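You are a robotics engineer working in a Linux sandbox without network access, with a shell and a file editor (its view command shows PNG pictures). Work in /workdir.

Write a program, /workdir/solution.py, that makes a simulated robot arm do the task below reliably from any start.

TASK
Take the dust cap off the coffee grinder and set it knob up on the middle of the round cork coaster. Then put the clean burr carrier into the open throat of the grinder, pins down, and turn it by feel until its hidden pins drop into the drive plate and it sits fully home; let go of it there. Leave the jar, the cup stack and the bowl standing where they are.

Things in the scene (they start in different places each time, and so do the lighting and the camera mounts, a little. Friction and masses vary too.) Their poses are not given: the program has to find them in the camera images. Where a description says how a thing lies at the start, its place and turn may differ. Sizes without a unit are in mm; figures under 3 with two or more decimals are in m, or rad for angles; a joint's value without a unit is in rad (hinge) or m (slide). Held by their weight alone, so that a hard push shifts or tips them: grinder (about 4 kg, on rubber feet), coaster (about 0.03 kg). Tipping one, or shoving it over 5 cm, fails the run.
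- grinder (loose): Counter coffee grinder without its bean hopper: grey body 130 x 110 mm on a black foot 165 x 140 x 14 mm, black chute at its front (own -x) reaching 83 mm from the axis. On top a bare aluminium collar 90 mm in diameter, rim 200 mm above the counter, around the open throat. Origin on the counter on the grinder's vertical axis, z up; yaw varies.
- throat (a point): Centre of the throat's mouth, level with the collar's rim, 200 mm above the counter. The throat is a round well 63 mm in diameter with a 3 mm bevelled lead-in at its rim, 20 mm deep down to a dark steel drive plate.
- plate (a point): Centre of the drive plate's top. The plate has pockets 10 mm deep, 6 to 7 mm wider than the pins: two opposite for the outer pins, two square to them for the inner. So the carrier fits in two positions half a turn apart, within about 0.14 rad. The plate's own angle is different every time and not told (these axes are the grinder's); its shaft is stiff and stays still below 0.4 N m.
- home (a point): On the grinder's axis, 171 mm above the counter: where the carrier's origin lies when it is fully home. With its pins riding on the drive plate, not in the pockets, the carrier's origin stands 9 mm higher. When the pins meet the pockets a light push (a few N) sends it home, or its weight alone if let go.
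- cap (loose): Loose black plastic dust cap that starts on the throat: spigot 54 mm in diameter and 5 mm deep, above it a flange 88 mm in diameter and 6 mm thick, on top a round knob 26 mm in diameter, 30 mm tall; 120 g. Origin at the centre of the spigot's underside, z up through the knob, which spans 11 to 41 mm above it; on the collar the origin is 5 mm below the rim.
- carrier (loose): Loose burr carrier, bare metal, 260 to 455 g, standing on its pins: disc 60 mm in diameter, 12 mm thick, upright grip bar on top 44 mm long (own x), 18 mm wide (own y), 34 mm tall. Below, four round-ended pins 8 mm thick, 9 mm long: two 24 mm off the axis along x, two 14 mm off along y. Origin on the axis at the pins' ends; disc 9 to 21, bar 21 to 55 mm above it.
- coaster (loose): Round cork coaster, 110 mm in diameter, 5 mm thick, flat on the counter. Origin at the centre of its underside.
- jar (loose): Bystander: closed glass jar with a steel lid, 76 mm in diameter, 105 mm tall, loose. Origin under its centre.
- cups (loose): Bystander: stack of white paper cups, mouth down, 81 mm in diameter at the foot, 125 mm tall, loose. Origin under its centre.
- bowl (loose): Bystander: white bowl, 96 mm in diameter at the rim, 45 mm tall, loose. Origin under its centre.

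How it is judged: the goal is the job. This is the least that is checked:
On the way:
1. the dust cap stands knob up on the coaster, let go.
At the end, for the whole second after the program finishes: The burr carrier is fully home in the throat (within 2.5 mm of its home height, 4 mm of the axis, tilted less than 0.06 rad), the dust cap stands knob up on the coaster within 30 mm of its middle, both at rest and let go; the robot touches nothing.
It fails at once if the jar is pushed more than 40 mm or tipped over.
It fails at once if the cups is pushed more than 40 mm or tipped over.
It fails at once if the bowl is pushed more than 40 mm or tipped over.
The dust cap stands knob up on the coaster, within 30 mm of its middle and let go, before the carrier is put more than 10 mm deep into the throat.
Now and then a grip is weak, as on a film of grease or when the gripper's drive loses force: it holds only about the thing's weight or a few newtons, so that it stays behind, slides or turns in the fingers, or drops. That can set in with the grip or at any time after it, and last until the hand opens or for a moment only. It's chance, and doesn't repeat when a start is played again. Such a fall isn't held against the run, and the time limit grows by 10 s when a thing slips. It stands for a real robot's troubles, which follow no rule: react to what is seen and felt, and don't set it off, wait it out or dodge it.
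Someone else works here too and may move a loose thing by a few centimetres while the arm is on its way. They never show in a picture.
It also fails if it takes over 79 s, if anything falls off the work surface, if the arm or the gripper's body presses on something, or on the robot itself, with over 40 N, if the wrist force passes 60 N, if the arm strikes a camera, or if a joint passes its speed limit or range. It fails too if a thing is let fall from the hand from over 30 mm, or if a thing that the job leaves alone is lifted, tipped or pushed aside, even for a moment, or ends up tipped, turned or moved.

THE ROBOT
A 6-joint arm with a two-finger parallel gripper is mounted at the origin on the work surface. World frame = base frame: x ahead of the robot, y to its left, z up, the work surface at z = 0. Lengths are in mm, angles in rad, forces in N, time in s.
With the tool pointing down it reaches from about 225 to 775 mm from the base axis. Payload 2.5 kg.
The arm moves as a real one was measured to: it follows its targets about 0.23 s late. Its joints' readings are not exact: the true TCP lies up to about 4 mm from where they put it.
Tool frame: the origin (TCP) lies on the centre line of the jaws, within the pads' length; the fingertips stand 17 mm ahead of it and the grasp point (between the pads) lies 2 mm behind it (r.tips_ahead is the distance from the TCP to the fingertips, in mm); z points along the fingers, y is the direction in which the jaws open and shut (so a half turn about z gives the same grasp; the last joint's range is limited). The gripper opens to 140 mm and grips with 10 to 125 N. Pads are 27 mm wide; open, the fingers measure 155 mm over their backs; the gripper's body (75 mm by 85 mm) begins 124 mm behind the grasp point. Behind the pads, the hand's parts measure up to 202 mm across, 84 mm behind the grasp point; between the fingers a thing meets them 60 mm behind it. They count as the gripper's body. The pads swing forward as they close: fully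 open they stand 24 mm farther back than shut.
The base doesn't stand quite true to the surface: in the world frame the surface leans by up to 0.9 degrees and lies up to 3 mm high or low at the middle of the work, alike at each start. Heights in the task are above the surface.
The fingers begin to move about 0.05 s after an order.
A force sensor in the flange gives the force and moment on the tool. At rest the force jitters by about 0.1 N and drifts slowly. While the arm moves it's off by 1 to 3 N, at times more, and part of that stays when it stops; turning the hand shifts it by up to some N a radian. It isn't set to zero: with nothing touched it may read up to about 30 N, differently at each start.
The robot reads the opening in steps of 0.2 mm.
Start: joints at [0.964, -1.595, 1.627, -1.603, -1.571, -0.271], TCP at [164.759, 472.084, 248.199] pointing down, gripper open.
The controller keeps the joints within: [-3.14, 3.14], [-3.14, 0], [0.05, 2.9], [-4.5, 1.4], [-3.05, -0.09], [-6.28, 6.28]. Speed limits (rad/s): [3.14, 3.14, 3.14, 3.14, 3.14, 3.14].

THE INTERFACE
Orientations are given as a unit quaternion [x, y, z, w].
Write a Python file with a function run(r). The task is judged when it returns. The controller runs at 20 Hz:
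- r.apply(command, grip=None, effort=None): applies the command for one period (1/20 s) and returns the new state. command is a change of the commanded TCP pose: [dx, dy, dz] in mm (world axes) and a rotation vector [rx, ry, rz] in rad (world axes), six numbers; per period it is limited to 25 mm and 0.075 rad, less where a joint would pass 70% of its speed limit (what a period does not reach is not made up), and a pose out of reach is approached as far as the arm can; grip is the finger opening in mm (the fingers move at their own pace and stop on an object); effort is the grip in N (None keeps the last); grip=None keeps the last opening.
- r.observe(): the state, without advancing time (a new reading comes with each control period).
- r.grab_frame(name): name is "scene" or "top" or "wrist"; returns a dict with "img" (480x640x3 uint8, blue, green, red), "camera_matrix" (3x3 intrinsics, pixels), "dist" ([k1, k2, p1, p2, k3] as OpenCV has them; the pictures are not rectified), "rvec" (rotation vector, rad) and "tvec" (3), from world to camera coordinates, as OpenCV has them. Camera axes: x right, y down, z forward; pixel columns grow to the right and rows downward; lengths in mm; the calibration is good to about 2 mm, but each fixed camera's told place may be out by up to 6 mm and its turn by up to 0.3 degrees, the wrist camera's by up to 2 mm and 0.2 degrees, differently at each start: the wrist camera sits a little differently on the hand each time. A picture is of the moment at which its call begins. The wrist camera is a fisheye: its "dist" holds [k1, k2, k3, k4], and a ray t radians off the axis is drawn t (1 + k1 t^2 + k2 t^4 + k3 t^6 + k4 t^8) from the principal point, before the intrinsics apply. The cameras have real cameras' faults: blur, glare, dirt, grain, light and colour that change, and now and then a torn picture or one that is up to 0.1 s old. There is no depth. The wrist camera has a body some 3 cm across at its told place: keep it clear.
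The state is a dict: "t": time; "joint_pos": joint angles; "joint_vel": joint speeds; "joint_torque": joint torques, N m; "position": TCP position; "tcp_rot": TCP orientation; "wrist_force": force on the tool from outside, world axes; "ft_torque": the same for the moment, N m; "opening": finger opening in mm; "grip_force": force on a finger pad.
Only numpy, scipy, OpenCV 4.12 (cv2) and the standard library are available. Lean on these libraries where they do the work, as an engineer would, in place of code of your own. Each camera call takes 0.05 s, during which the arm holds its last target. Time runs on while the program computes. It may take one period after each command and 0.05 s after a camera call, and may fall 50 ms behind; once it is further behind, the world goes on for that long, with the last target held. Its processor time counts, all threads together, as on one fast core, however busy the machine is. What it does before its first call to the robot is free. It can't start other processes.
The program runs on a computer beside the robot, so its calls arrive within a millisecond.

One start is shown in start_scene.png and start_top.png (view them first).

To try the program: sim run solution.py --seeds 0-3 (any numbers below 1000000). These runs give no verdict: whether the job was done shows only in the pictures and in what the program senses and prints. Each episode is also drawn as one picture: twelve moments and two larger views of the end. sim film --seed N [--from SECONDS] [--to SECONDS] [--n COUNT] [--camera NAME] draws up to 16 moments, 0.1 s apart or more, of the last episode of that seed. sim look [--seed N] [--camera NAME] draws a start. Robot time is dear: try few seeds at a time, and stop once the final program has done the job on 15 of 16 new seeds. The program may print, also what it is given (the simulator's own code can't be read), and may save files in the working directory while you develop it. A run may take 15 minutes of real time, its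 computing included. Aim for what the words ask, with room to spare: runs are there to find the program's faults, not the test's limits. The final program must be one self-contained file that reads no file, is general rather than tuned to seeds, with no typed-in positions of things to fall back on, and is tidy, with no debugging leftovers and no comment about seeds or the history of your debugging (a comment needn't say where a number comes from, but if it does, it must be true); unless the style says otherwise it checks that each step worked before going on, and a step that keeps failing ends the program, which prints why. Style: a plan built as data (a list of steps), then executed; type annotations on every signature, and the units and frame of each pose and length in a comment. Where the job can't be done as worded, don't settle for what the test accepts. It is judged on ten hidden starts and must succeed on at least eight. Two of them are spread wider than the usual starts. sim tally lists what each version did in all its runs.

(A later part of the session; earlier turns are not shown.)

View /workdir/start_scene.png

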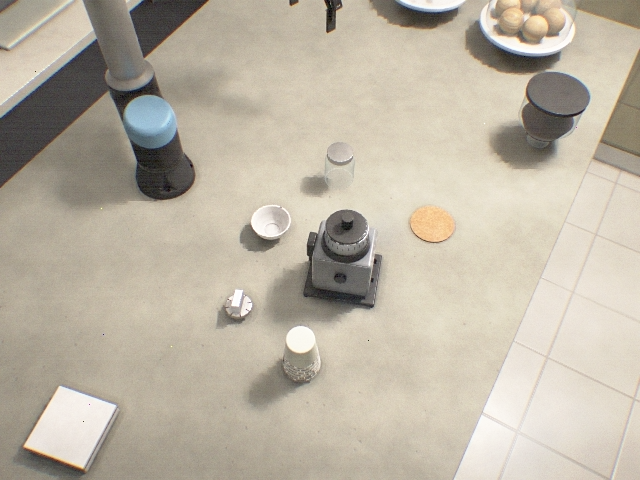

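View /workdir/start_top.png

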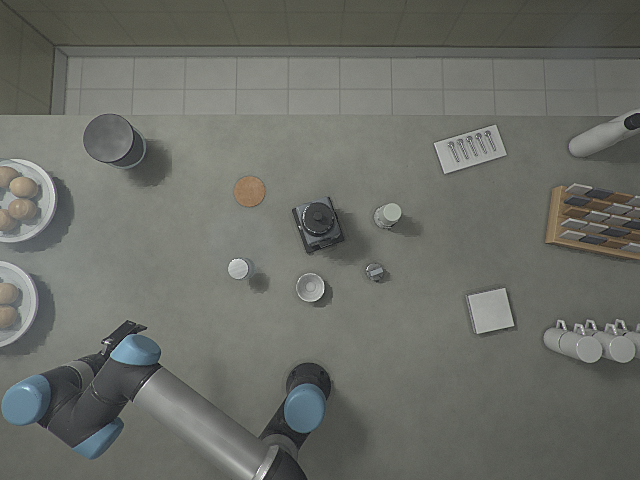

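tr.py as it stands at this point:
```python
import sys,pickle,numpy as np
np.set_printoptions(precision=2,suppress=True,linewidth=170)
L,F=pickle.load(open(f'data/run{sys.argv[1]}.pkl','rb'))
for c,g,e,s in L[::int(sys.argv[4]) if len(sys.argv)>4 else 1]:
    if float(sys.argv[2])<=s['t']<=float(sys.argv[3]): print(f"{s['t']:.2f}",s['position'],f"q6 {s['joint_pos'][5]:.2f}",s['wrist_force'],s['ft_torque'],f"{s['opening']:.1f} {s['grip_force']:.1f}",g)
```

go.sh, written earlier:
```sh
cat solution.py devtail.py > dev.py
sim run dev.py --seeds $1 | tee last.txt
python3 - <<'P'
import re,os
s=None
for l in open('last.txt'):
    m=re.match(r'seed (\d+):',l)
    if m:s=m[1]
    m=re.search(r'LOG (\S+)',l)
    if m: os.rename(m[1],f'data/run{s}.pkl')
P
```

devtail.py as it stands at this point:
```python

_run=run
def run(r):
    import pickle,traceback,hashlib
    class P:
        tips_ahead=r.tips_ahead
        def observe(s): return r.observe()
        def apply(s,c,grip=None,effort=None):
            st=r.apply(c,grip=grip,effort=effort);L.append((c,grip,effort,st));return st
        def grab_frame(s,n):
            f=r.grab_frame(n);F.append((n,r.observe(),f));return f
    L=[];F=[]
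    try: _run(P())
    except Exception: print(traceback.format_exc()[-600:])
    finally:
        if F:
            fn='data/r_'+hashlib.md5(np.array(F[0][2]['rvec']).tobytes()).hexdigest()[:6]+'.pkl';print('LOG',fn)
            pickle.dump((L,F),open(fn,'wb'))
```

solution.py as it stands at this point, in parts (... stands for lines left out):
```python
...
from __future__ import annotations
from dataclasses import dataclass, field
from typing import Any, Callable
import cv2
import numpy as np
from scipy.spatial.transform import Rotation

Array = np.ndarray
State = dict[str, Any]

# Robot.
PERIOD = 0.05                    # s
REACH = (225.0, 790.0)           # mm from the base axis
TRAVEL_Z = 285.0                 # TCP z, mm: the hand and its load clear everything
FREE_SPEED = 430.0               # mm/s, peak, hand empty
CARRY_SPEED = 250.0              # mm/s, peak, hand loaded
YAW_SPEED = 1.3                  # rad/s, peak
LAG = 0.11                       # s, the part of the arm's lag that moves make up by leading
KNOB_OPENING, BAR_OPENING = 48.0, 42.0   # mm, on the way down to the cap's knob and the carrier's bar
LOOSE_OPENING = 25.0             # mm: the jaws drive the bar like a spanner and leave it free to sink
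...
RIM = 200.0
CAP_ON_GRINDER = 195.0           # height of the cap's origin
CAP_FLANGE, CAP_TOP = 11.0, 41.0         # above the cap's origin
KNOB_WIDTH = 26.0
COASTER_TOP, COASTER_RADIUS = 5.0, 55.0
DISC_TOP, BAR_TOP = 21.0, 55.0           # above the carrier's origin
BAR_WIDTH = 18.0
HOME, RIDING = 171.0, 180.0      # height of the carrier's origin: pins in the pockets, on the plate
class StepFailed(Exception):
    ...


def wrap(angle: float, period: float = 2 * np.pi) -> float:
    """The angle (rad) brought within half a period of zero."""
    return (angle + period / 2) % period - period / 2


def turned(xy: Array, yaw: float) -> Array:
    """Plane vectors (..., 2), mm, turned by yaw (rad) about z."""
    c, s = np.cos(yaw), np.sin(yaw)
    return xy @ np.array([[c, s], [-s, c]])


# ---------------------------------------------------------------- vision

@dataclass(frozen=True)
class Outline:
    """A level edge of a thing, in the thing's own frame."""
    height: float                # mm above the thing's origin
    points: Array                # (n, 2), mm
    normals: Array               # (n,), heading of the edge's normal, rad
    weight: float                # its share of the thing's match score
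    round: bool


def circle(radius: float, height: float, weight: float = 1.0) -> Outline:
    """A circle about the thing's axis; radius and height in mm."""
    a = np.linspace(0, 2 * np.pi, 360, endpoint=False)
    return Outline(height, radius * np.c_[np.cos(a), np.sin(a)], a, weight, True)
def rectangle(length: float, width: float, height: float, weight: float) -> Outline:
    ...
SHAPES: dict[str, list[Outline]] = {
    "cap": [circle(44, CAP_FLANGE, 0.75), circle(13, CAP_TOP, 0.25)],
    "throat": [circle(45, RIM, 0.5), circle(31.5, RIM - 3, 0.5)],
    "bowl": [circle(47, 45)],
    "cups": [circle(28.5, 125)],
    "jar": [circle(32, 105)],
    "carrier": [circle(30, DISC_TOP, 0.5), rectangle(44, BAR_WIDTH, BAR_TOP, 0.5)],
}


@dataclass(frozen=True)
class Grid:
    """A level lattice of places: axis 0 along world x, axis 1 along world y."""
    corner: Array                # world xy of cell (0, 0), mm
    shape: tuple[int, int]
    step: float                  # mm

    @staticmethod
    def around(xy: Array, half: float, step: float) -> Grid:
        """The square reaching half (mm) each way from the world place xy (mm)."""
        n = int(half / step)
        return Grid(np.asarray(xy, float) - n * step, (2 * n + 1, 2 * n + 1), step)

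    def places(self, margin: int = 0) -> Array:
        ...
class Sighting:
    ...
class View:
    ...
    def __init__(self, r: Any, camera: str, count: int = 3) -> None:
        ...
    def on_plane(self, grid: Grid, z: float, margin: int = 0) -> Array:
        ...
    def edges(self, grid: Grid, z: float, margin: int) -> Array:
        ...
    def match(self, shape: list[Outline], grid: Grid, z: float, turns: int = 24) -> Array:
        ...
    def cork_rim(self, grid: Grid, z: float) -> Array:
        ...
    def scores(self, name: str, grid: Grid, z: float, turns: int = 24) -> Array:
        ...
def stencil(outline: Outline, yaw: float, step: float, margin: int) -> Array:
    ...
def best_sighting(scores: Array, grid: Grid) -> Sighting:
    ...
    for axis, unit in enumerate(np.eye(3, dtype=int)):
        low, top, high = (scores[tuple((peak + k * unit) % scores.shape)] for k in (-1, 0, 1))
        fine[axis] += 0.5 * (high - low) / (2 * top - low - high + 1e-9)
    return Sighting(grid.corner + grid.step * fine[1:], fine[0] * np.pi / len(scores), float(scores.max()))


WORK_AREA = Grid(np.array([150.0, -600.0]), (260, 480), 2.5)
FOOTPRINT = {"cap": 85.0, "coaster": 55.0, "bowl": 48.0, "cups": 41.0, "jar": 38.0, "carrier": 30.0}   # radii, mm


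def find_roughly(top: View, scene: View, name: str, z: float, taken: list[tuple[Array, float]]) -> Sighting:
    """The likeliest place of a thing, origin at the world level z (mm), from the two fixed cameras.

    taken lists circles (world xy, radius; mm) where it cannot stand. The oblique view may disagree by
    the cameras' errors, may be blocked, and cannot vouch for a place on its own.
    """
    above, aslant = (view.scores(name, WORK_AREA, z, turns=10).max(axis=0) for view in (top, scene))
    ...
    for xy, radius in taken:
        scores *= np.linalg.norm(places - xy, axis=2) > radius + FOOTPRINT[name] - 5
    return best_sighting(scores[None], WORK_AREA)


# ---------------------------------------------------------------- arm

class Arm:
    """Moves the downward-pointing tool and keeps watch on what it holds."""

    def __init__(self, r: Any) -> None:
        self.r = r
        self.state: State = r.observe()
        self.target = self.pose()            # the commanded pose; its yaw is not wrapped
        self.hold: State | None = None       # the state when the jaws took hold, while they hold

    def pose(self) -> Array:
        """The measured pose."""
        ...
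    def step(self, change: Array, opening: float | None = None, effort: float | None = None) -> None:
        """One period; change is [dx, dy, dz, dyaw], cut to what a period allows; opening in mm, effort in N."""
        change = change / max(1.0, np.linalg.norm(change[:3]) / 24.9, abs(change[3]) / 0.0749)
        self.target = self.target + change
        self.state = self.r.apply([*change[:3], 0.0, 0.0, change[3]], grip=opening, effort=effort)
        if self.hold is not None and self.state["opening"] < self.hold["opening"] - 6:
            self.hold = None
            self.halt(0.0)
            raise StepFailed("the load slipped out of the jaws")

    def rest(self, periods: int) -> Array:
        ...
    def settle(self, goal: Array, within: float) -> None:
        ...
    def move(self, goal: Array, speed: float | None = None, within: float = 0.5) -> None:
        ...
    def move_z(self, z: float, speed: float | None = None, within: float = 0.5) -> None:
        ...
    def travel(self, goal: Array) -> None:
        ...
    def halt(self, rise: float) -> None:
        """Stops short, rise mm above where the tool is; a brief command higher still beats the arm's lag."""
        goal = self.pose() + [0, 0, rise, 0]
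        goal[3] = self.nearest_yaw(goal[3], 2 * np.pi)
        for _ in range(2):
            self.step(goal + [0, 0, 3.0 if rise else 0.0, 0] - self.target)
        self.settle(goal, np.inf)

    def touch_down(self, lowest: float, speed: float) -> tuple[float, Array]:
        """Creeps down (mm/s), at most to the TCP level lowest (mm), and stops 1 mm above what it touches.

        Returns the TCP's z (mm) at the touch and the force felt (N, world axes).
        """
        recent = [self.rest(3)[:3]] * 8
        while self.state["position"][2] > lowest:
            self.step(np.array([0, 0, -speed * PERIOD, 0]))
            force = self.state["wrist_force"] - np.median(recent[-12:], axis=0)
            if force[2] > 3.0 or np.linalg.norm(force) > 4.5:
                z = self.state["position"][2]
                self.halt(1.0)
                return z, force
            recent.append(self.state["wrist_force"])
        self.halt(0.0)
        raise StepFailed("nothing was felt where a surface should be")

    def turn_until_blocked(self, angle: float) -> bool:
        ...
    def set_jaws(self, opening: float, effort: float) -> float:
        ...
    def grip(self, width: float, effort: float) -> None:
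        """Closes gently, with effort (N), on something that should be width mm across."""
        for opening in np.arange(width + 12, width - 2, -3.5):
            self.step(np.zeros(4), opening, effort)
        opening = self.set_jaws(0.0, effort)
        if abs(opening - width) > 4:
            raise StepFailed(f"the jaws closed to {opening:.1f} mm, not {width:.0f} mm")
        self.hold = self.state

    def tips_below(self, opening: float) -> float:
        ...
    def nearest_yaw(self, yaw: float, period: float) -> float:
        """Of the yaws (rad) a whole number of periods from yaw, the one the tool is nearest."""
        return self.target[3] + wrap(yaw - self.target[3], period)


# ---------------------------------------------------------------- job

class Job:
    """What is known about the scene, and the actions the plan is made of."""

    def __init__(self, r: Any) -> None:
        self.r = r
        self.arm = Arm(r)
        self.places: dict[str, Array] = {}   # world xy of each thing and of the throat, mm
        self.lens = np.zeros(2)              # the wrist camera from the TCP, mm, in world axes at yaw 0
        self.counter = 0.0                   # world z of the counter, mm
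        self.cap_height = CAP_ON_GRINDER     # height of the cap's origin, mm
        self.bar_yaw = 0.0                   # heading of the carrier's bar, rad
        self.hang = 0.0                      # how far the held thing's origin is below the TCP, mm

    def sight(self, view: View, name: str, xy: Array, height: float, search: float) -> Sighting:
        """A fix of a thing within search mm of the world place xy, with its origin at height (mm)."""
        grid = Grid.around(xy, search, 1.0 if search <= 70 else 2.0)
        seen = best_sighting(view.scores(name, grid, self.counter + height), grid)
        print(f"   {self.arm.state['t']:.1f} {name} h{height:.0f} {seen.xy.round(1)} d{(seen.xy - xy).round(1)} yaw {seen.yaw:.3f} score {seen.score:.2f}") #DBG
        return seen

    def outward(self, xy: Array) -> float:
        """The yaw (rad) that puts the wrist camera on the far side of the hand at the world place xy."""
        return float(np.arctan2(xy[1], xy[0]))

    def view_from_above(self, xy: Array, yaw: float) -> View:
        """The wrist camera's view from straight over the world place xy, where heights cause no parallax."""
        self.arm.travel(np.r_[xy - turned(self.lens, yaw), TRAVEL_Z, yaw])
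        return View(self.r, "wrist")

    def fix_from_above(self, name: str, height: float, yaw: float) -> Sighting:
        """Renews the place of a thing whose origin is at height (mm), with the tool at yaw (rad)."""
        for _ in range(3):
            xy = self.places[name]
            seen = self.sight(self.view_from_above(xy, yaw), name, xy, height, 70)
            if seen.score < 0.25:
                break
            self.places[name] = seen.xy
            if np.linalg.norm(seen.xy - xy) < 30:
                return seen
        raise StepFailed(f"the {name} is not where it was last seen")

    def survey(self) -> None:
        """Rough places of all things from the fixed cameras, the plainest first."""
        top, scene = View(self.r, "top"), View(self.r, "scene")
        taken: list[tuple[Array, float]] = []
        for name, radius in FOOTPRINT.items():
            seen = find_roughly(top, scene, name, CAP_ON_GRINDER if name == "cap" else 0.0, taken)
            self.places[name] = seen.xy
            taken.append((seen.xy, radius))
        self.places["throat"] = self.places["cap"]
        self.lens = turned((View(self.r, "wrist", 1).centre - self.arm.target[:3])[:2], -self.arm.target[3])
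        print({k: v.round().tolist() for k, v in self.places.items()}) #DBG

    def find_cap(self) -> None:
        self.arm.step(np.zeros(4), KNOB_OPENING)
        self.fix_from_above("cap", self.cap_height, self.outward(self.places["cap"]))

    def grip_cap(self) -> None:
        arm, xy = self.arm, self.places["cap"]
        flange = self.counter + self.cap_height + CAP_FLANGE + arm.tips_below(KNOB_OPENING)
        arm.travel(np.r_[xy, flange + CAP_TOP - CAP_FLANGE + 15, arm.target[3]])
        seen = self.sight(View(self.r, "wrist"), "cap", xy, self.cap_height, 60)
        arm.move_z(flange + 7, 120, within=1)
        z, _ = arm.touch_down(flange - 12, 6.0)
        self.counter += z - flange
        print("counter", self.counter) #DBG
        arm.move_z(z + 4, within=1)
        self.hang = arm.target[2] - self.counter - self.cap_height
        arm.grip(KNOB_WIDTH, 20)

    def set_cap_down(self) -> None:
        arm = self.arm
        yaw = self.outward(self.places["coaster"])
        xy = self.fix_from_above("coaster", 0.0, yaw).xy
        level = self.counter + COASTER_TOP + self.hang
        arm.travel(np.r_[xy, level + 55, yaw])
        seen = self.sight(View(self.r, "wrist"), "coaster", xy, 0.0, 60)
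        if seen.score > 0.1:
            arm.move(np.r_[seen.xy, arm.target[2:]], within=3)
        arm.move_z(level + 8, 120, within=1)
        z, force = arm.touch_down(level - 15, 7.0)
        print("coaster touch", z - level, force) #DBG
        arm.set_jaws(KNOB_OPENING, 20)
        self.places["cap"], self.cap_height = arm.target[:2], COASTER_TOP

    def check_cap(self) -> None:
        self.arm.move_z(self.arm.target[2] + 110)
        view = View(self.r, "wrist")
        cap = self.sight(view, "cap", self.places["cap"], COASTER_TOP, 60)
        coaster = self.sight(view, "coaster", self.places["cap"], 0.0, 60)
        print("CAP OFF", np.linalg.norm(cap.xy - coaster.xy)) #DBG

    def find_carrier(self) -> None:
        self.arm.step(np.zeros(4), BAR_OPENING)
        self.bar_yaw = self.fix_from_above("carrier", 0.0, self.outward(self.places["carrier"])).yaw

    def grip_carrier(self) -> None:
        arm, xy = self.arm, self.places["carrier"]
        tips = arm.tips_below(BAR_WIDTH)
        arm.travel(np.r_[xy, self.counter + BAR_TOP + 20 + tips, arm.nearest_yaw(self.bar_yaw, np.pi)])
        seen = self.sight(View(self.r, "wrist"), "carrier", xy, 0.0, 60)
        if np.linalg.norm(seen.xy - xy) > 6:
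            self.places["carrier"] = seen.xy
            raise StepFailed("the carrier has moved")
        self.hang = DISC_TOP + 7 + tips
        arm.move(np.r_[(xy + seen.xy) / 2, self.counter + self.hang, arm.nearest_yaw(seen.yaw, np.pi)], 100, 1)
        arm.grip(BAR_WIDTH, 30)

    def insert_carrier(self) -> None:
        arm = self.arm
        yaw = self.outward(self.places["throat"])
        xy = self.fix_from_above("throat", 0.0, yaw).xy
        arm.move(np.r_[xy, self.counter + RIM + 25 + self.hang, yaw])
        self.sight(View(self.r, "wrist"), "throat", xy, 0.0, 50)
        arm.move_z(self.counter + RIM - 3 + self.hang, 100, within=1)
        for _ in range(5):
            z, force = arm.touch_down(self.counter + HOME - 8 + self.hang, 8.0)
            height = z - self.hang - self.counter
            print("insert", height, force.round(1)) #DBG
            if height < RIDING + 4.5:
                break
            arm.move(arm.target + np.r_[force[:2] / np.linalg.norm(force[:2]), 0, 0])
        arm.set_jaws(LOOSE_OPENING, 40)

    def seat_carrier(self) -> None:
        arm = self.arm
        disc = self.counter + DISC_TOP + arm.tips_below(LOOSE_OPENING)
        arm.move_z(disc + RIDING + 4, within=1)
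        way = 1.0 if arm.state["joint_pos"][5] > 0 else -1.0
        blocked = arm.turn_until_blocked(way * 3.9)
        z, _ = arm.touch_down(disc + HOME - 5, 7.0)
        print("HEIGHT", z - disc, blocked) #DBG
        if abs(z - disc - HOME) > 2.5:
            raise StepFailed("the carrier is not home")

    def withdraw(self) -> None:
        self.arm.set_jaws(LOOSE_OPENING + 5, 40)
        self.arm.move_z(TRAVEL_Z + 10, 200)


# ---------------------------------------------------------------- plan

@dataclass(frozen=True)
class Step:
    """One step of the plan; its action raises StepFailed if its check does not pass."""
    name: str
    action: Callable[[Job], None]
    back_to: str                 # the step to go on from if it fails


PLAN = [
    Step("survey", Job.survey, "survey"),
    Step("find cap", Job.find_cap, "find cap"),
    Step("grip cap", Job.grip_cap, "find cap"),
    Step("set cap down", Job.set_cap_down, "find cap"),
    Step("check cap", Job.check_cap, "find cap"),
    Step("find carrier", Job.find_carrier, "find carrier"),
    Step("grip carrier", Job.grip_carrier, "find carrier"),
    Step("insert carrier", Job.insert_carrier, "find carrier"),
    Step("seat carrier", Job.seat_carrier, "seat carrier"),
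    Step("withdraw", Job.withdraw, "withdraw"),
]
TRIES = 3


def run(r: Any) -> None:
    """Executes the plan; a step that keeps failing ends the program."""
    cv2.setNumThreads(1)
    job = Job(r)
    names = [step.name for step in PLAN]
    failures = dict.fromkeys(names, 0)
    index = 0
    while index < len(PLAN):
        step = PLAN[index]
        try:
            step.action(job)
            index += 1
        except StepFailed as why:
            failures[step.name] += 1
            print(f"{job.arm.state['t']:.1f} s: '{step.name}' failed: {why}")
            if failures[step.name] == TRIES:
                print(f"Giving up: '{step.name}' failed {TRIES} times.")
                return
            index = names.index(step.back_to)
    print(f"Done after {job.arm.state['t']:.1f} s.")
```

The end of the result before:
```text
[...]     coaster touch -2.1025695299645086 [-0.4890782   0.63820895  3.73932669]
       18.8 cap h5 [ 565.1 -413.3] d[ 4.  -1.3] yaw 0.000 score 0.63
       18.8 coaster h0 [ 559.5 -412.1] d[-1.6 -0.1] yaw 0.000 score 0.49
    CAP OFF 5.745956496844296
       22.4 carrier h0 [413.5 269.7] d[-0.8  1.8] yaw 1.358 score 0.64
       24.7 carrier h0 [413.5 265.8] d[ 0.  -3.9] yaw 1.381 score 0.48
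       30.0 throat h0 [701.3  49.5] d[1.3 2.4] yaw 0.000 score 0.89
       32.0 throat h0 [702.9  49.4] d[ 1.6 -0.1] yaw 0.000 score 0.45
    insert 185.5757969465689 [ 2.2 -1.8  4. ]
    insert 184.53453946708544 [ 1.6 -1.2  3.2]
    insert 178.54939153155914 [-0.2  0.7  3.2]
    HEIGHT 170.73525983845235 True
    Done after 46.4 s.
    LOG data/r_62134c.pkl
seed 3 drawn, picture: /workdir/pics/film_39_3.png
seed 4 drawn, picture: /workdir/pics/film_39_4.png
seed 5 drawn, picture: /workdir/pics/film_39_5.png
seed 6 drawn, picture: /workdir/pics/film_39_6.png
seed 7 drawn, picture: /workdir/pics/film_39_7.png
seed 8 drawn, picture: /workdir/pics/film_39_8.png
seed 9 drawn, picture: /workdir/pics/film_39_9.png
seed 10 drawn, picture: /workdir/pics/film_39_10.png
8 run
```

```bash
cd /workdir; cat > grips.py <<'E'
import pickle,numpy as np,sys
for k in sys.argv[1:]:
  L,F=pickle.load(open(f'data/run{k}.pkl','rb'));o=[];last=0;g0=None
  for c,g,e,s in L:
    if g is not None:g0=g
    f=s['grip_force'] if g0==0 else 0
    if abs(f-last)>.6: o.append(f"{s['t']:.2f}:z{s['position'][2]:.0f}/{f:.1f}");last=f
  print(k,' '.join(o))
E
python3 grips.py 3 4 5 6 7 8 9 10; python3 tr.py 4 8.3 9.7;python3 tr.py 7 13.2 14.6; python3 tr.py 10 30 32.2 2
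```

```text
3 8.97:z222/20.7 9.22:z224/9.1 9.27:z228/5.2 9.32:z234/4.3 9.37:z241/3.1 9.42:z249/1.3 9.47:z257/0.0 15.22:z222/20.7 18.22:z285/12.6 18.27:z285/24.7 18.32:z285/24.0 23.07:z34/24.6 23.27:z35/0.0 32.34:z42/32.3 41.09:z225/0.0
4 8.93:z222/20.7 9.18:z224/10.5 9.23:z228/8.5 9.28:z234/7.3 9.33:z241/5.4 9.38:z249/3.2 9.43:z257/0.0 15.18:z222/20.7 23.18:z30/21.3 23.28:z31/20.5 23.33:z31/0.0 31.27:z42/31.9 38.87:z221/0.0
5 8.76:z222/20.6 17.11:z35/21.6 17.16:z35/20.9 17.26:z36/0.0 23.99:z42/32.0 32.39:z221/0.0
6 8.38:z223/20.6 8.93:z269/17.8 8.97:z276/9.2 9.03:z280/8.0 9.07:z283/25.4 14.82:z38/26.3 14.93:z39/25.4 14.97:z39/0.0 22.75:z43/31.9 30.95:z222/0.0
7 8.43:z223/20.7 9.43:z285/15.2 9.47:z285/8.1 9.53:z285/25.4 14.32:z39/26.1 14.47:z40/0.0 21.95:z42/31.9 30.75:z225/0.0
8 8.25:z223/20.7 16.55:z32/0.0 24.68:z43/32.0 33.28:z222/0.0
9 8.88:z222/20.7 15.73:z34/0.0 24.12:z42/31.8 31.57:z224/0.0
10 8.74:z222/20.7 17.69:z31/0.0 26.12:z42/31.9 26.32:z42/31.1 39.57:z221/0.0
8.33 [660.76 -64.33 217.71] q6 -0.20 [-9.35  4.72 -1.28] [ 0.2   0.46 -0.07] 48.1 0.8 None
8.38 [660.76 -64.33 218.22] q6 -0.20 [-8.45  3.93 -3.34] [ 0.14  0.23 -0.09] 48.1 0.0 None
8.43 [660.82 -64.36 218.88] q6 -0.20 [-8.55  4.15 -2.6 ] [ 0.16  0.23 -0.1 ] 48.1 0.0 None
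8.48 [660.86 -64.34 219.25] q6 -0.20 [-9.17  3.98 -3.02] [ 0.16  0.23 -0.1 ] 48.1 0.0 None
8.53 [660.78 -64.32 219.68] q6 -0.20 [-8.88  3.84 -3.23] [ 0.15  0.23 -0.09] 48.1 0.0 None
8.58 [660.81 -64.32 220.42] q6 -0.20 [-8.98  3.55 -3.13] [ 0.15  0.23 -0.09] 48.1 0.0 None
8.63 [660.84 -64.33 221.08] q6 -0.20 [-8.99  3.25 -2.86] [ 0.13  0.23 -0.09] 48.1 0.0 None
8.68 [660.88 -64.32 221.42] q6 -0.20 [-8.7   3.56 -2.66] [ 0.14  0.23 -0.09] 48.1 0.0 38.0
8.73 [660.87 -64.35 221.57] q6 -0.20 [-8.71  3.41 -3.16] [ 0.13  0.24 -0.09] 39.3 0.0 34.5
8.78 [660.86 -64.33 221.61] q6 -0.20 [-8.69  3.61 -2.87] [ 0.13  0.23 -0.09] 34.7 0.0 31.0
8.83 [660.84 -64.35 221.64] q6 -0.20 [-8.93  3.46 -2.96] [ 0.13  0.23 -0.09] 31.1 0.0 27.5
8.88 [660.83 -64.37 221.64] q6 -0.20 [-8.77  3.5  -2.77] [ 0.13  0.23 -0.08] 27.7 0.0 0.0
8.93 [660.92 -64.36 221.86] q6 -0.20 [-9.03  3.11 -1.97] [ 0.14  0.28 -0.08] 24.8 20.7 0.0
8.98 [660.88 -64.33 221.77] q6 -0.20 [-9.24  2.96 -1.72] [ 0.16  0.24 -0.08] 24.8 20.7 0.0
9.03 [660.89 -64.32 221.79] q6 -0.20 [-8.67  3.09 -1.41] [ 0.17  0.25 -0.08] 24.8 20.7 0.0
9.08 [660.91 -64.36 221.84] q6 -0.20 [-8.83  3.78 -1.24] [ 0.28  0.22 -0.08] 24.8 20.7 None
9.13 [660.78 -64.23 222.13] q6 -0.20 [-8.55  3.6  -4.21] [ 0.2   0.2  -0.08] 24.8 20.4 None
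9.18 [660.62 -64.23 223.89] q6 -0.20 [-9.6   4.04 -4.78] [ 0.15  0.26 -0.09] 25.3 10.5 None
9.23 [660.67 -64.24 227.88] q6 -0.20 [-8.37  3.05 -4.58] [ 0.11  0.24 -0.08] 25.3 8.5 None
9.28 [660.81 -64.3  233.71] q6 -0.20 [-8.43  3.18 -5.32] [ 0.11  0.25 -0.08] 25.3 7.3 None
9.33 [660.98 -64.39 240.97] q6 -0.20 [-8.47  4.06 -3.45] [ 0.16  0.24 -0.09] 25.3 5.4 None
9.38 [661.16 -64.42 248.97] q6 -0.20 [-8.93  4.18 -3.21] [ 0.24  0.22 -0.08] 24.8 3.2 None
9.43 [661.3  -64.43 257.33] q6 -0.20 [-9.31  4.33 -3.23] [ 0.14  0.23 -0.09] 5.3 0.0 None
9.48 [661.42 -64.5  265.43] q6 -0.20 [-8.51  4.08 -2.  ] [ 0.16  0.24 -0.09] 0.2 0.0 None
9.53 [661.66 -64.58 271.32] q6 -0.20 [-8.86  3.66  1.07] [ 0.14  0.23 -0.08] 0.0 0.0 None
9.58 [661.82 -64.6  272.05] q6 -0.20 [-8.71  3.42 -0.57] [ 0.13  0.24 -0.08] 0.0 0.0 None
9.63 [661.59 -64.54 269.19] q6 -0.20 [-8.26  3.99 -2.39] [ 0.14  0.23 -0.08] 0.0 0.0 48.0
9.68 [661.42 -64.5  265.92] q6 -0.20 [-8.79  3.66 -2.74] [ 0.13  0.23 -0.09] 9.9 0.0 None
13.22 [533.51 228.57  79.79] q6 -0.22 [ 1.87 -9.7   0.06] [-0.2  -0.06 -0.09] 24.3 25.4 None
13.28 [533.54 228.59  75.25] q6 -0.22 [ 2.44 -9.84  0.2 ] [-0.19 -0.06 -0.09] 24.3 25.4 None
13.32 [533.55 228.56  70.01] q6 -0.22 [  2.95 -10.12  -0.75] [-0.2  -0.05 -0.09] 24.3 25.4 None
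13.38 [533.57 228.55  64.49] q6 -0.22 [  2.27 -10.48  -0.03] [-0.19 -0.07 -0.09] 24.3 25.4 None
13.43 [533.54 228.56  58.91] q6 -0.22 [ 2.09 -9.64 -0.54] [-0.2  -0.06 -0.09] 24.3 25.4 None
13.47 [533.48 228.52  53.61] q6 -0.22 [ 2.73 -9.55 -0.78] [-0.19 -0.07 -0.09] 24.3 25.4 None
13.53 [533.43 228.52  48.91] q6 -0.22 [ 2.05 -9.75 -1.07] [-0.19 -0.06 -0.08] 24.3 25.4 None
13.57 [533.35 228.5   45.19] q6 -0.22 [ 2.53 -9.69 -1.07] [-0.19 -0.06 -0.09] 24.3 25.4 None
13.62 [533.29 228.5   42.66] q6 -0.22 [ 2.46 -9.24 -0.99] [-0.19 -0.06 -0.09] 24.3 25.4 None
13.68 [533.22 228.49  41.36] q6 -0.22 [ 2.4  -9.95 -0.67] [-0.19 -0.06 -0.08] 24.3 25.4 None
13.72 [533.26 228.49  40.79] q6 -0.22 [ 1.91 -9.66 -0.69] [-0.2  -0.06 -0.08] 24.3 25.4 None
13.78 [533.27 228.5   40.52] q6 -0.22 [ 2.21 -9.34 -0.38] [-0.19 -0.06 -0.08] 24.3 25.4 None
13.82 [533.29 228.51  40.41] q6 -0.22 [ 2.33 -9.52 -0.5 ] [-0.2  -0.06 -0.09] 24.3 25.4 None
13.88 [533.32 228.5   40.35] q6 -0.22 [ 2.13 -9.59 -0.13] [-0.2  -0.05 -0.09] 24.3 25.4 None
13.93 [533.31 228.52  40.3 ] q6 -0.22 [ 2.21 -9.79 -0.31] [-0.19 -0.06 -0.09] 24.3 25.4 None
13.97 [533.31 228.5   40.26] q6 -0.22 [ 2.22 -9.33 -0.3 ] [-0.19 -0.05 -0.08] 24.3 25.4 None
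14.03 [533.31 228.5   40.17] q6 -0.22 [ 2.36 -8.93 -0.13] [-0.2  -0.06 -0.09] 24.3 25.4 None
14.07 [533.32 228.49  39.99] q6 -0.22 [ 2.32 -9.78 -0.12] [-0.2  -0.05 -0.09] 24.3 25.4 None
14.12 [533.33 228.5   39.77] q6 -0.22 [ 2.32 -9.38 -0.17] [-0.2  -0.06 -0.08] 24.3 25.4 None
14.18 [533.32 228.51  39.54] q6 -0.22 [  2.15 -10.    -0.14] [-0.2  -0.06 -0.08] 24.3 25.4 None
14.22 [533.32 228.49  39.23] q6 -0.22 [ 1.69 -9.67 -0.24] [-0.2  -0.05 -0.09] 24.3 25.4 None
14.28 [533.39 228.5   38.99] q6 -0.22 [  1.61 -10.31   3.4 ] [-0.29  0.13 -0.07] 24.3 25.8 None
14.32 [533.49 228.5   38.83] q6 -0.22 [  0.43 -10.7    7.08] [-0.35  0.5  -0.06] 24.3 26.1 None
14.38 [533.49 228.49  38.93] q6 -0.22 [  1.62 -10.25   2.38] [-0.19  0.21 -0.07] 24.3 25.7 None
14.43 [533.32 228.5   39.47] q6 -0.22 [ 2.24 -9.64 -0.5 ] [-0.2  -0.03 -0.09] 24.3 25.5 None
14.47 [533.32 228.5   40.12] q6 -0.22 [ 2.34 -9.81  0.07] [-0.2  -0.06 -0.09] 24.3 25.5 48.0
14.53 [533.44 228.49  40.43] q6 -0.22 [ 2.08 -9.48  0.71] [-0.21 -0.07 -0.09] 34.2 0.0 48.0
14.57 [533.43 228.49  40.4 ] q6 -0.22 [ 1.92 -9.63  0.81] [-0.21 -0.05 -0.08] 46.0 0.0 48.0
30.22 [618.77  26.29 284.55] q6 -0.24 [ 3.82 15.38  3.74] [-0.51  0.27 -0.23] 16.8 31.0 None
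30.32 [621.48  27.05 284.12] q6 -0.24 [ 2.72 15.15  4.25] [-0.59  0.57 -0.24] 16.8 31.0 None
30.42 [632.13  29.9  282.26] q6 -0.23 [ 2.21 15.38  3.  ] [-0.57  0.47 -0.24] 16.8 31.0 None
30.52 [649.16  34.44 278.86] q6 -0.22 [ 3.76 15.21  3.66] [-0.53  0.35 -0.22] 16.8 31.0 None
30.62 [668.64  39.79 274.62] q6 -0.21 [ 4.92 15.94  2.66] [-0.5   0.2  -0.23] 16.8 31.0 None
30.72 [686.07  44.74 270.53] q6 -0.20 [ 5.03 15.87  4.01] [-0.45  0.04 -0.22] 16.8 31.0 None
30.82 [696.92  47.98 267.53] q6 -0.19 [ 6.   15.92  4.07] [-0.42 -0.08 -0.22] 16.8 30.9 None
30.92 [700.06  49.04 266.53] q6 -0.19 [ 4.34 15.7   3.73] [-0.5   0.19 -0.22] 16.8 31.0 None
31.02 [700.85  49.36 266.44] q6 -0.19 [ 4.04 15.19  4.5 ] [-0.53  0.25 -0.23] 16.8 31.0 None
31.12 [701.08  49.49 266.42] q6 -0.19 [ 3.93 15.64  4.37] [-0.54  0.26 -0.23] 16.8 31.0 None
31.22 [701.16  49.5  266.45] q6 -0.19 [ 3.9  15.51  3.87] [-0.52  0.27 -0.23] 16.8 31.0 None
31.32 [701.17  49.53 266.39] q6 -0.19 [ 4.06 15.61  4.08] [-0.53  0.26 -0.23] 16.8 31.0 None
31.42 [701.19  49.53 266.42] q6 -0.19 [ 4.29 15.31  4.14] [-0.52  0.27 -0.23] 16.8 31.0 None
31.52 [701.2   49.51 266.43] q6 -0.19 [ 4.09 15.48  4.1 ] [-0.52  0.26 -0.22] 16.8 31.0 None
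31.62 [701.21  49.54 266.46] q6 -0.19 [ 4.14 15.67  4.29] [-0.53  0.27 -0.22] 16.8 31.0 None
31.72 [701.2   49.51 266.43] q6 -0.19 [ 3.73 15.32  4.16] [-0.52  0.27 -0.23] 16.8 31.0 None
31.82 [701.19  49.53 266.46] q6 -0.19 [ 3.7  15.39  4.25] [-0.52  0.27 -0.24] 16.8 31.0 None
31.92 [701.19  49.52 266.4 ] q6 -0.19 [ 3.95 15.38  3.94] [-0.53  0.26 -0.23] 16.8 31.0 None
32.17 [701.2   49.49 266.43] q6 -0.19 [ 3.86 15.57  4.29] [-0.53  0.27 -0.22] 16.8 31.0 None
```

```bash
cd /workdir; python3 - <<'E'
s=open('solution.py').read()
s=s.replace("TRAVEL_Z = 285.0","TRAVEL_Z = 275.0")
s=s.replace('''while they hold

''','''while they hold
        self.slid = False                    # the load may hang lower than it was gripped

''',1)
s=s.replace('''        if self.hold is not None and self.state["opening"] < self.hold["opening"] - 6:
''','''        if self.hold is None:
            return
        self.slid |= abs(self.state["grip_force"] / self.hold["grip_force"] - 1) > 0.1
        if self.state["opening"] < self.hold["opening"] - 6:
''')
s=s.replace('''        if abs(opening - width) > 4:''','''        if abs(opening - width) > 4 or self.state["grip_force"] <= 0:''')
s=s.replace("        self.hold = self.state\n","        self.hold, self.slid = self.state, False\n")
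s=s.replace('''    def touch_down(self, lowest: float, speed: float) -> tuple[float, Array]:
        """Creeps down (mm/s), at most to the TCP level lowest (mm), and stops 1 mm above what it touches.

        Returns the TCP's z (mm) at the touch and the force felt (N, world axes).
        """
        recent = [self.rest(3)[:3]] * 8
        while self.state["position"][2] > lowest:
''','''    def creep_down(self, lowest: float) -> Touch | None:
        """Creeps down, at most to the TCP level lowest (mm), and stops 1 mm above what it touches."""
        speed = np.interp(np.linalg.norm(self.target[:2]), (300, 600), (4.0, 8.0))   # stiffer near the base
        recent = [self.rest(3)[:3]] * 8
        while self.target[2] > lowest:
''')
s=s.replace('''                return z, force
            recent.append(self.state["wrist_force"])
        self.halt(0.0)
        raise StepFailed("nothing was felt where a surface should be")
''','''                return Touch(z, force)
            recent.append(self.state["wrist_force"])
        return None

    def touch_down(self, lowest: float) -> Touch:
        """Creeps down to a surface that must be met above the TCP level lowest (mm)."""
        touch = self.creep_down(lowest)
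        if touch is None:
            raise StepFailed("nothing was felt where a surface should be")
        return touch
''')
s=s.replace('''class Arm:''','''@dataclass(frozen=True)
class Touch:
    """A contact felt on the way down."""
    z: float                     # the TCP's world z, mm
    force: Array                 # on the tool, world axes, N


class Arm:''')
a=s.index('class Job:');b=s.index('# ---------------------------------------------------------------- plan')
s=s[:a]+'''class Job:
    """What is known about the scene, and the actions the plan is made of."""

    def __init__(self, r: Any) -> None:
        self.r = r
        self.arm = Arm(r)
        self.places: dict[str, Array] = {}   # world xy of each thing and of the throat, mm
        self.heights = {"cap": CAP_ON_GRINDER, "carrier": 0.0}      # of their origins, mm
        self.astray: set[str] = set()        # things that may be anywhere near where the hand last had them
        self.lens = np.zeros(2)              # the wrist camera from the TCP, mm, in world axes at yaw 0
        self.counter = 0.0                   # world z of the counter, mm
        self.counter_felt = False
        self.bar_yaw = 0.0                   # heading of the carrier's bar, rad
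        self.hang = 0.0                      # how far the held thing's origin is below the TCP, mm

    # Looking.

    def sight(self, view: View, name: str, xy: Array, height: float, search: float) -> Sighting:
        """A fix of a thing within search mm of the world place xy, with its origin at height (mm)."""
        grid = Grid.around(xy, search, 1.0 if search <= 70 else 2.0)
        scores = view.scores(name, grid, self.counter + height)
        for other in BYSTANDERS:
            scores *= np.linalg.norm(grid.places() - self.places[other], axis=2) > 45
        seen = best_sighting(scores, grid)
        print(f"   {self.arm.state['t']:.1f} {name} h{height:.0f} {seen.xy.round(1)} d{(seen.xy - xy).round(1)} yaw {seen.yaw:.3f} score {seen.score:.2f}") #DBG
        return seen

    def view_from_above(self, xy: Array, yaw: float) -> View:
        """The wrist camera's view from straight over the world place xy, where heights cause no parallax."""
        self.arm.travel(np.r_[xy - turned(self.lens, yaw), TRAVEL_Z, yaw])
        return View(self.r, "wrist")

    def fix_from_above(self, name: str, height: float, yaw: float) -> Sighting:
        """Renews the place of a thing whose origin is at height (mm), with the tool at yaw (rad)."""
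        for _ in range(3):
            xy = self.places[name]
            seen = self.sight(self.view_from_above(xy, yaw), name, xy, height, 70)
            if seen.score < LEAST_SCORE[name]:
                break
            self.places[name] = seen.xy
            if np.linalg.norm(seen.xy - xy) < 35:
                return seen
        raise StepFailed(f"the {name} is not where it was last seen")

    def find(self, name: str) -> Sighting:
        """Opens the hand and fixes the cap or the carrier, searching for it first if it has gone astray."""
        self.arm.set_jaws(KNOB_OPENING if name == "cap" else BAR_OPENING, 20)
        if name in self.astray:
            self.search(name)
        self.astray.add(name)
        seen = self.fix_from_above(name, self.heights[name], outward(self.places[name]))
        self.astray.discard(name)
        return seen

    def search(self, name: str) -> None:
        """Looks for the cap or the carrier: on the grinder, on the counter below the hand, then all over."""
        xy, throat = self.arm.target[:2], self.places["throat"]
        view = self.view_from_above(xy, outward(xy))
        if np.linalg.norm(xy - throat) < 130 and self.sight(view, "throat", throat, 0.0, 15).score < 0.7:
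            height = CAP_ON_GRINDER if name == "cap" else RIDING
            seen = self.sight(view, name, throat, height, 50)
            if seen.score >= LEAST_SCORE[name]:
                self.places[name], self.heights[name] = seen.xy, height
                return
        seen = self.sight(view, name, xy, 0.0, 170)
        if seen.score < LEAST_SCORE[name] + 0.1:
            aside = np.copysign(1.1, xy[1])
            self.arm.travel(np.r_[turned(np.array([450.0, 0.0]), aside), TRAVEL_Z, aside])
            others = [(self.places["throat" if other == "cap" else other], radius)
                      for other, radius in FOOTPRINT.items() if other in (*BYSTANDERS, "cap")]
            seen = find_roughly(View(self.r, "top"), View(self.r, "scene"), name, self.counter, others)
        on_coaster = np.linalg.norm(seen.xy - self.places["coaster"]) < COASTER_RADIUS + 20
        self.places[name], self.heights[name] = seen.xy, COASTER_TOP * on_coaster

    def yaw_beside_grinder(self, xy: Array) -> float:
        """A yaw (rad) for working at the world place xy that turns the hand's narrow side to the grinder."""
        away = xy - self.places["throat"]
        if not 60 < np.linalg.norm(away) < 220:
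            return outward(xy)
        return outward(xy) + wrap(outward(away) - outward(xy), np.pi)

    # The plan's actions.

    def survey(self) -> None:
        """Rough places of all things from the fixed cameras, the plainest first."""
        top, scene = View(self.r, "top"), View(self.r, "scene")
        taken: list[tuple[Array, float]] = []
        for name, radius in FOOTPRINT.items():
            seen = find_roughly(top, scene, name, self.heights.get(name, 0.0), taken)
            self.places[name] = seen.xy
            taken.append((seen.xy, radius))
        self.places["throat"] = self.places["cap"]
        self.lens = turned((View(self.r, "wrist", 1).centre - self.arm.target[:3])[:2], -self.arm.target[3])
        print({k: v.round().tolist() for k, v in self.places.items()}) #DBG

    def find_cap(self) -> None:
        """Fixes the cap; until it is first touched, it also marks the throat."""
        seen = self.find("cap")
        if not self.counter_felt:
            self.places["throat"] = seen.xy

    def grip_cap(self) -> None:
        """Grips the knob; the first time, a touch on the flange gives the counter's level."""
        arm, xy, height = self.arm, self.places["cap"], self.heights["cap"]
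        flange = self.counter + height + CAP_FLANGE + arm.tips_below(KNOB_OPENING)      # TCP z, tips on it
        arm.travel(np.r_[xy, flange + CAP_TOP - CAP_FLANGE + 18, self.yaw_beside_grinder(xy)])
        seen = self.sight(View(self.r, "wrist"), "cap", xy, height, 60)
        if np.linalg.norm(seen.xy - xy) > 13 and seen.score > LEAST_SCORE["cap"]:
            self.places["cap"] = seen.xy
            raise StepFailed("the cap has moved")
        if self.counter_felt:
            arm.move_z(flange + 12, 120, within=1)
            arm.creep_down(flange + 5)
        else:
            arm.move_z(flange + 7, 120, within=1)
            z = arm.touch_down(flange - 14).z
            self.counter, self.counter_felt = z - flange, True
            print("counter", self.counter) #DBG
            arm.move_z(z + 4, within=1)
        self.hang = arm.target[2] - self.counter - height
        arm.grip(KNOB_WIDTH, 20)
        self.astray.add("cap")

    def set_cap_down(self) -> None:
        """Carries the cap over the coaster, looks once more from close by, and sets it down by touch."""
        arm = self.arm
        level = self.counter + COASTER_TOP + self.hang       # TCP z with the cap on the coaster
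        for _ in range(3):
            yaw = self.yaw_beside_grinder(self.places["coaster"])
            xy = self.fix_from_above("coaster", 0.0, yaw).xy
            arm.travel(np.r_[xy, level + 65, yaw])
            seen = self.sight(View(self.r, "wrist"), "coaster", xy, 0.0, 60)
            if seen.score > LEAST_SCORE["coaster"]:          # else it has been moved out of sight, behind the cap
                self.places["coaster"] = seen.xy
                break
        arm.move(np.r_[self.places["coaster"], level + 30, yaw], 150, within=8)
        arm.move_z(level + (22 if arm.slid else 8), 100, within=1)
        touch = arm.touch_down(level - 15)
        print("coaster touch", touch.z - level, arm.slid) #DBG
        arm.set_jaws(KNOB_OPENING, 20)
        arm.move_z(level + 110)

    def check_cap(self) -> None:
        """Sees that the cap stands on the middle of the coaster."""
        view, xy = View(self.r, "wrist"), self.places["coaster"]
        cap, coaster = self.sight(view, "cap", xy, COASTER_TOP, 60), self.sight(view, "coaster", xy, 0.0, 60)
        if cap.score < LEAST_SCORE["cap"] or coaster.score < LEAST_SCORE["coaster"]:
            raise StepFailed("the cap is not seen on the coaster")
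        self.places.update(cap=cap.xy, coaster=coaster.xy)
        self.heights["cap"] = COASTER_TOP
        self.astray.discard("cap")
        off = np.linalg.norm(cap.xy - coaster.xy)
        print("CAP OFF", off) #DBG
        if off > 13:
            raise StepFailed(f"the cap stands {off:.0f} mm from the coaster's middle")

    def find_carrier(self) -> None:
        """Fixes the carrier and the heading of its bar."""
        self.bar_yaw = self.find("carrier").yaw

    def grip_carrier(self) -> None:
        """Grips the bar, after a second look from just above it."""
        arm, xy, height = self.arm, self.places["carrier"], self.heights["carrier"]
        self.hang = DISC_TOP + 7 + arm.tips_below(BAR_WIDTH)
        level = self.counter + height + self.hang            # TCP z of the grip
        yaw = outward(xy) + wrap(self.bar_yaw - outward(xy), np.pi)
        arm.travel(np.r_[xy, level + 45, yaw])
        seen = self.sight(View(self.r, "wrist"), "carrier", xy, height, 60)
        if np.linalg.norm(seen.xy - xy) > 8:
            raise StepFailed("the carrier has moved")
        arm.move(np.r_[(xy + seen.xy) / 2, level, arm.nearest_yaw(seen.yaw, np.pi)], 100, within=1)
        arm.grip(BAR_WIDTH, 30)
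        arm.slid = height == RIDING                          # in the throat it may have stood lower
        self.astray.add("carrier")

    def insert_carrier(self) -> None:
        """Lowers the carrier into the throat, giving way to the lead-in, until its pins meet the plate."""
        arm = self.arm
        origin = self.counter + self.hang                    # TCP z, less the height of the carrier's origin
        for _ in range(3):
            yaw = outward(self.places["throat"])
            xy = self.fix_from_above("throat", 0.0, yaw).xy
            arm.move(np.r_[xy, origin + RIM + 28, yaw], within=1)
            if np.linalg.norm(self.sight(View(self.r, "wrist"), "throat", xy, 0.0, 50).xy - xy) < 6:
                break                                        # else the grinder has been moved meanwhile
        arm.move_z(origin + RIM + (14 if arm.slid else -3), 100, within=1)
        last = np.inf
        for _ in range(6):
            touch = arm.touch_down(origin + HOME - 8)
            print("insert", touch.z - origin, touch.force.round(1), arm.slid) #DBG
            if touch.z - origin < RIDING + 4 or touch.z > last - 0.4:
                break
            last, push = touch.z, touch.force[:2]
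            arm.move(arm.target + np.r_[push / np.linalg.norm(push), 0, 0])
        arm.set_jaws(LOOSE_OPENING, 40)

    def seat_carrier(self) -> None:
        """Turns the carrier until its pins catch, then presses on its disc to feel that it is home."""
        arm = self.arm
        disc = self.counter + DISC_TOP + arm.tips_below(LOOSE_OPENING)   # TCP z, tips on the disc, less its height
        way = np.copysign(1.0, arm.state["joint_pos"][5])    # toward the middle of the last joint's range
        for turn in (3.9 * way, -3.9 * way):
            arm.creep_down(disc + RIDING + 4)
            blocked = arm.turn_until_blocked(turn)
            height = arm.touch_down(disc + HOME - 6).z - disc
            print("HEIGHT", height, blocked) #DBG
            if abs(height - HOME) < 2.0:
                return
            arm.move_z(max(arm.target[2], disc + RIDING + 4))
        self.withdraw()
        raise StepFailed(f"the carrier stands {height - HOME:.1f} mm above home")

    def withdraw(self) -> None:
        """Lets go and rises clear; the fingers open no wider than the throat."""
        self.arm.set_jaws(LOOSE_OPENING + 5, 40)
        self.arm.move_z(TRAVEL_Z, 200)


'''+s[b:]
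s=s.replace('''def turned(''','''def outward(xy: Array) -> float:
    """The heading (rad) of a world place: as a yaw, it puts the wrist camera on the hand's far side."""
    return float(np.arctan2(xy[1], xy[0]))


def turned(''')
s=s.replace('''# radii, mm
''','''# radii, mm
BYSTANDERS = ("bowl", "cups", "jar")
LEAST_SCORE = {"cap": 0.27, "carrier": 0.33, "coaster": 0.1, "throat": 0.45}     # to be believed, wrist camera
''')
open('solution.py','w').write(s)
E
sed -i 's/^    try: _run(P())/    try: _run(P())/' devtail.py
cat > summ.sh <<'E'
grep -E "^seed .*:|peaks|failed|Giving|Done|HEIGHT|CAP OFF|insert|touch|Error|File" last.txt | sed 's/ *peaks (forces.*limit)://'
E
bash go.sh 11-26 >/dev/null; bash summ.sh; python3 grips.py $(seq 11 26)
```

```text
seed 11: ran (42.95 s, 0.8 s of it while the program computed)
 {'wrist_N': 9.09, 'joint_speed': 0.42}
    coaster touch -0.5856032265679048 False
    CAP OFF 2.703018811947401
    insert 189.02581449432478 [1.2 0.3 4. ] False
    insert 187.89114213275826 [2.8 0.3 3.6] False
    insert 186.69012429222298 [1.4 1.3 3.1] False
    insert 182.02913490667157 [-0.6  0.2  4.7] False
    HEIGHT 170.6770462088242 True
    Done after 41.6 s.
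seed 12: ran (70.44 s, 0.79 s of it while the program computed)
 {'wrist_N': 8.46, 'joint_speed': 0.45}
    coaster touch -1.3587722014774997 False
    CAP OFF 3.366527916810362
    insert 177.5541931089501 [-0.8  0.2  3.2] False
    HEIGHT 179.3637733255073 True
    HEIGHT 179.28222615499396 True
    41.4 s: 'seat carrier' failed: the carrier stands 8.3 mm above home
    HEIGHT 179.19771619706836 True
    HEIGHT 179.1144623443491 True
    55.3 s: 'seat carrier' failed: the carrier stands 8.1 mm above home
    HEIGHT 179.20661649733947 True
    HEIGHT 179.17409917737476 True
    69.1 s: 'seat carrier' failed: the carrier stands 8.2 mm above home
    Giving up: 'seat carrier' failed 3 times.
seed 13: ran (40.67 s, 0.82 s of it while the program computed)
 {'wrist_N': 7.82, 'joint_speed': 0.38}; upsets: ['coaster was moved 32 mm at 12.1 s']
    coaster touch -0.8101785565711666 False
    CAP OFF 3.234313881847706
    insert 187.42801433208876 [1.9 0.8 3.1] False
    insert 174.72914640355364 [-0.9  0.3  4.4] False
    HEIGHT 170.79526490890805 True
    Done after 39.4 s.
seed 14: ran (41.03 s, 0.78 s of it while the program computed)
 {'wrist_N': 15.54, 'joint_speed': 0.38}
    coaster touch -0.7366347513330709 False
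    CAP OFF 3.2854966300460617
    insert 188.51414555171203 [ 1.8 -0.1  3.6] False
    insert 187.22538503681542 [2.9 0.1 3.7] False
    insert 181.8772380379352 [-1.2 -0.2  4.3] False
    HEIGHT 170.74105063061953 True
    Done after 39.7 s.
seed 15: ran (40.68 s, 0.83 s of it while the program computed)
 {'wrist_N': 9.84, 'joint_speed': 0.46}
    coaster touch 1.207257207226732 False
    CAP OFF 2.4044597854694083
    insert 187.43729747231723 [-1.7 -2.6  3.7] False
    insert 181.9224147669502 [-0.7  0.2  3.1] False
    HEIGHT 170.71946160569576 True
    Done after 39.4 s.
seed 16: ran (41.72 s, 0.82 s of it while the program computed)
 {'wrist_N': 9.05, 'joint_speed': 0.44}; upsets: ['coaster was moved 20 mm at 2.7 s']
    coaster touch 3.1194194392407084 False
    CAP OFF 7.090552825363589
    insert 186.4023537956962 [2.5 0.1 4. ] False
    insert 180.38124356856713 [-1.7 -0.1  5.9] False
    HEIGHT 170.70987494027176 True
    Done after 40.4 s.
seed 17: ran (38.71 s, 0.86 s of it while the program computed)
 {'wrist_N': 9.64, 'joint_speed': 0.38}
    coaster touch -0.8705060799335769 False
    CAP OFF 4.199733892562577
    insert 180.32311182047198 [-1.4  0.   5.3] False
    HEIGHT 170.78632916386098 True
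    Done after 37.4 s.
seed 18: ran (41.03 s, 0.78 s of it while the program computed)
 {'wrist_N': 13.14, 'joint_speed': 0.38}; upsets: ['coaster was moved 35 mm at 13.0 s']
    coaster touch -1.6598164565236253 False
    CAP OFF 1.4940213816508265
    insert 181.26445193926475 [-1.1 -0.5  6.2] True
    HEIGHT 170.7119670198539 True
    Done after 39.7 s.
seed 19: ran (39.65 s, 0.85 s of it while the program computed)
 {'wrist_N': 10.92, 'joint_speed': 0.38}
    coaster touch -2.102313778194212 False
    CAP OFF 3.4380215645028107
    insert 180.40344236133637 [-0.7 -0.5  5.1] False
    HEIGHT 170.72668669542443 True
    Done after 38.4 s.
seed 20: ran (40.11 s, 0.71 s of it while the program computed)
 {'wrist_N': 7.67, 'joint_speed': 0.44}; upsets: ['coaster was moved 26 mm at 11.7 s']
    coaster touch -0.6172986138496377 False
    CAP OFF 2.591056008937795
    insert 177.66882189335578 [-0.4  0.6  4.1] False
    HEIGHT 170.6789879348691 True
    Done after 38.8 s.
seed 21: ran (39.43 s, 0.73 s of it while the program computed)
 {'wrist_N': 8.29, 'joint_speed': 0.38}
    coaster touch -0.4382221877112471 False
    CAP OFF 5.793564177896492
    insert 183.13180657021098 [ 1.9 -0.5  3.5] False
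    HEIGHT 170.7170477715153 True
    Done after 38.1 s.
seed 22: ran (48.25 s, 0.75 s of it while the program computed)
 {'wrist_N': 9.24, 'joint_speed': 0.38}
    9.5 s: 'set cap down' failed: the load slipped out of the jaws
    coaster touch -0.5552839035386334 False
    CAP OFF 3.4236401740136806
    insert 183.13346418741975 [ 1.3 -2.1  3.3] False
    HEIGHT 170.71492620117237 True
    Done after 47.0 s.
seed 23: ran (44.82 s, 0.82 s of it while the program computed)
 {'wrist_N': 7.85, 'joint_speed': 0.45}; upsets: ['coaster was moved 27 mm at 10.1 s']
    coaster touch 4.293084466649148 True
    CAP OFF 3.262566234763753
    insert 177.43963146038072 [-0.3 -0.2  4.1] False
    HEIGHT 170.78243363243175 True
    Done after 43.5 s.
seed 24: ran (50.16 s, 0.81 s of it while the program computed)
 {'wrist_N': 15.82, 'joint_speed': 0.44}; upsets: ['coaster was moved 35 mm at 16.8 s']
    8.9 s: 'set cap down' failed: the load slipped out of the jaws
    coaster touch 2.158738022026249 False
    CAP OFF 4.8791828950016916
    insert 187.8209250773245 [-1.7 -2.5  4.5] False
    insert 186.90374500960397 [-0.1 -1.6  3.2] False
    insert 178.34380363180497 [-0.8 -0.4  3.5] False
    HEIGHT 170.77125663913756 True
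    Done after 48.9 s.
seed 25: ran (40.72 s, 0.77 s of it while the program computed)
 {'wrist_N': 8.46, 'joint_speed': 0.38}
    coaster touch -1.7112922076921038 False
    CAP OFF 6.0822427734545474
    insert 185.17705033493604 [-2.1 -1.4  3.5] False
    insert 178.94854420226227 [-1.4  0.2  6.3] False
    HEIGHT 170.77243665285707 True
    Done after 39.4 s.
seed 26: ran (38.52 s, 0.77 s of it while the program computed)
 {'wrist_N': 9.72, 'joint_speed': 0.43}
    coaster touch 0.5263218883268763 False
    CAP OFF 1.6818737828685244
    insert 183.74215835308217 [-2.1 -1.3  3.8] False
    HEIGHT 170.73224807111484 True
    Done after 37.2 s.
seed 11 drawn, picture: /workdir/pics/film_55_11.png
seed 12 drawn, picture: /workdir/pics/film_55_12.png
seed 13 drawn, picture: /workdir/pics/film_55_13.png
seed 14 drawn, picture: /workdir/pics/film_55_14.png
seed 15 drawn, picture: /workdir/pics/film_55_15.png
seed 16 drawn, picture: /workdir/pics/film_55_16.png
seed 17 drawn, picture: /workdir/pics/film_55_17.png
seed 18 drawn, picture: /workdir/pics/film_55_18.png
seed 19 drawn, picture: /workdir/pics/film_55_19.png
seed 20 drawn, picture: /workdir/pics/film_55_20.png
seed 21 drawn, picture: /workdir/pics/film_55_21.png
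seed 22 drawn, picture: /workdir/pics/film_55_22.png
seed 23 drawn, picture: /workdir/pics/film_55_23.png
seed 24 drawn, picture: /workdir/pics/film_55_24.png
seed 25 drawn, picture: /workdir/pics/film_55_25.png
seed 26 drawn, picture: /workdir/pics/film_55_26.png
11 8.09:z223/20.7 16.09:z33/0.0 23.75:z43/31.6 34.75:z226/0.0
12 8.88:z222/20.6 16.62:z30/21.3 16.73:z31/20.5 16.77:z31/0.0 25.19:z42/31.9 25.44:z43/31.3 34.24:z219/31.9 34.34:z219/31.3 34.39:z220/0.0
13 8.68:z222/20.6 16.38:z31/21.3 16.43:z31/20.6 16.52:z32/0.0 24.57:z42/31.9 31.82:z230/31.2 31.87:z229/32.6 34.57:z217/0.0
14 8.27:z223/20.7 16.27:z32/21.3 16.42:z32/20.4 16.47:z33/0.0 23.18:z43/31.8 32.53:z225/0.0
15 8.65:z222/20.8 15.55:z33/21.5 15.65:z34/20.6 15.70:z34/0.0 23.68:z42/31.8 32.23:z225/0.0
16 8.77:z222/20.7 17.02:z35/21.4 17.07:z35/20.8 17.17:z36/0.0 24.92:z42/31.7 33.27:z223/0.0
17 9.00:z222/20.6 16.05:z30/21.4 16.15:z31/20.5 16.20:z32/0.0 23.21:z41/31.8 23.46:z42/31.1 31.16:z222/31.8 31.31:z222/31.1 31.36:z222/0.0
18 8.32:z223/20.7 16.52:z31/21.6 16.57:z31/21.0 16.68:z32/0.0 24.27:z43/31.9 24.52:z44/20.0 24.57:z46/37.6 33.27:z224/38.2 33.48:z225/0.0
19 8.08:z223/20.7 16.43:z31/21.5 16.48:z31/20.8 16.58:z32/0.0 23.60:z43/31.8 30.40:z224/0.0
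20 8.84:z222/20.6 15.79:z31/21.3 15.89:z31/20.4 15.94:z32/0.0 23.66:z41/32.0 32.61:z220/0.0
21 8.76:z222/20.6 16.41:z31/21.3 16.51:z32/20.4 16.56:z32/0.0 24.33:z42/31.9 32.53:z225/0.0
22 8.88:z222/20.7 9.12:z224/6.5 9.18:z228/3.8 9.22:z233/3.1 9.28:z240/2.2 9.32:z248/1.1 9.38:z256/0.0 14.72:z223/20.6 21.77:z33/0.0 30.10:z41/31.9 38.40:z225/0.0
23 8.69:z222/20.7 9.59:z275/11.6 9.64:z275/8.9 9.69:z275/24.9 17.09:z36/25.7 17.19:z37/25.0 17.24:z37/0.0 26.07:z42/31.9 35.37:z220/0.0
24 8.28:z223/20.7 8.53:z225/9.1 8.57:z229/6.5 8.62:z234/5.6 8.68:z241/4.2 8.72:z249/2.1 8.78:z256/0.0 14.22:z224/4.8 14.28:z225/21.4 14.47:z225/20.7 25.38:z36/21.6 25.48:z36/20.6 25.52:z37/0.0 33.66:z43/31.8 43.66:z222/0.0
25 8.60:z222/20.7 15.65:z31/0.0 23.42:z42/32.0 32.87:z222/0.0
26 8.78:z222/20.7 15.82:z32/21.6 15.88:z32/20.9 15.97:z33/0.0 23.37:z42/31.9 30.87:z226/0.0
```

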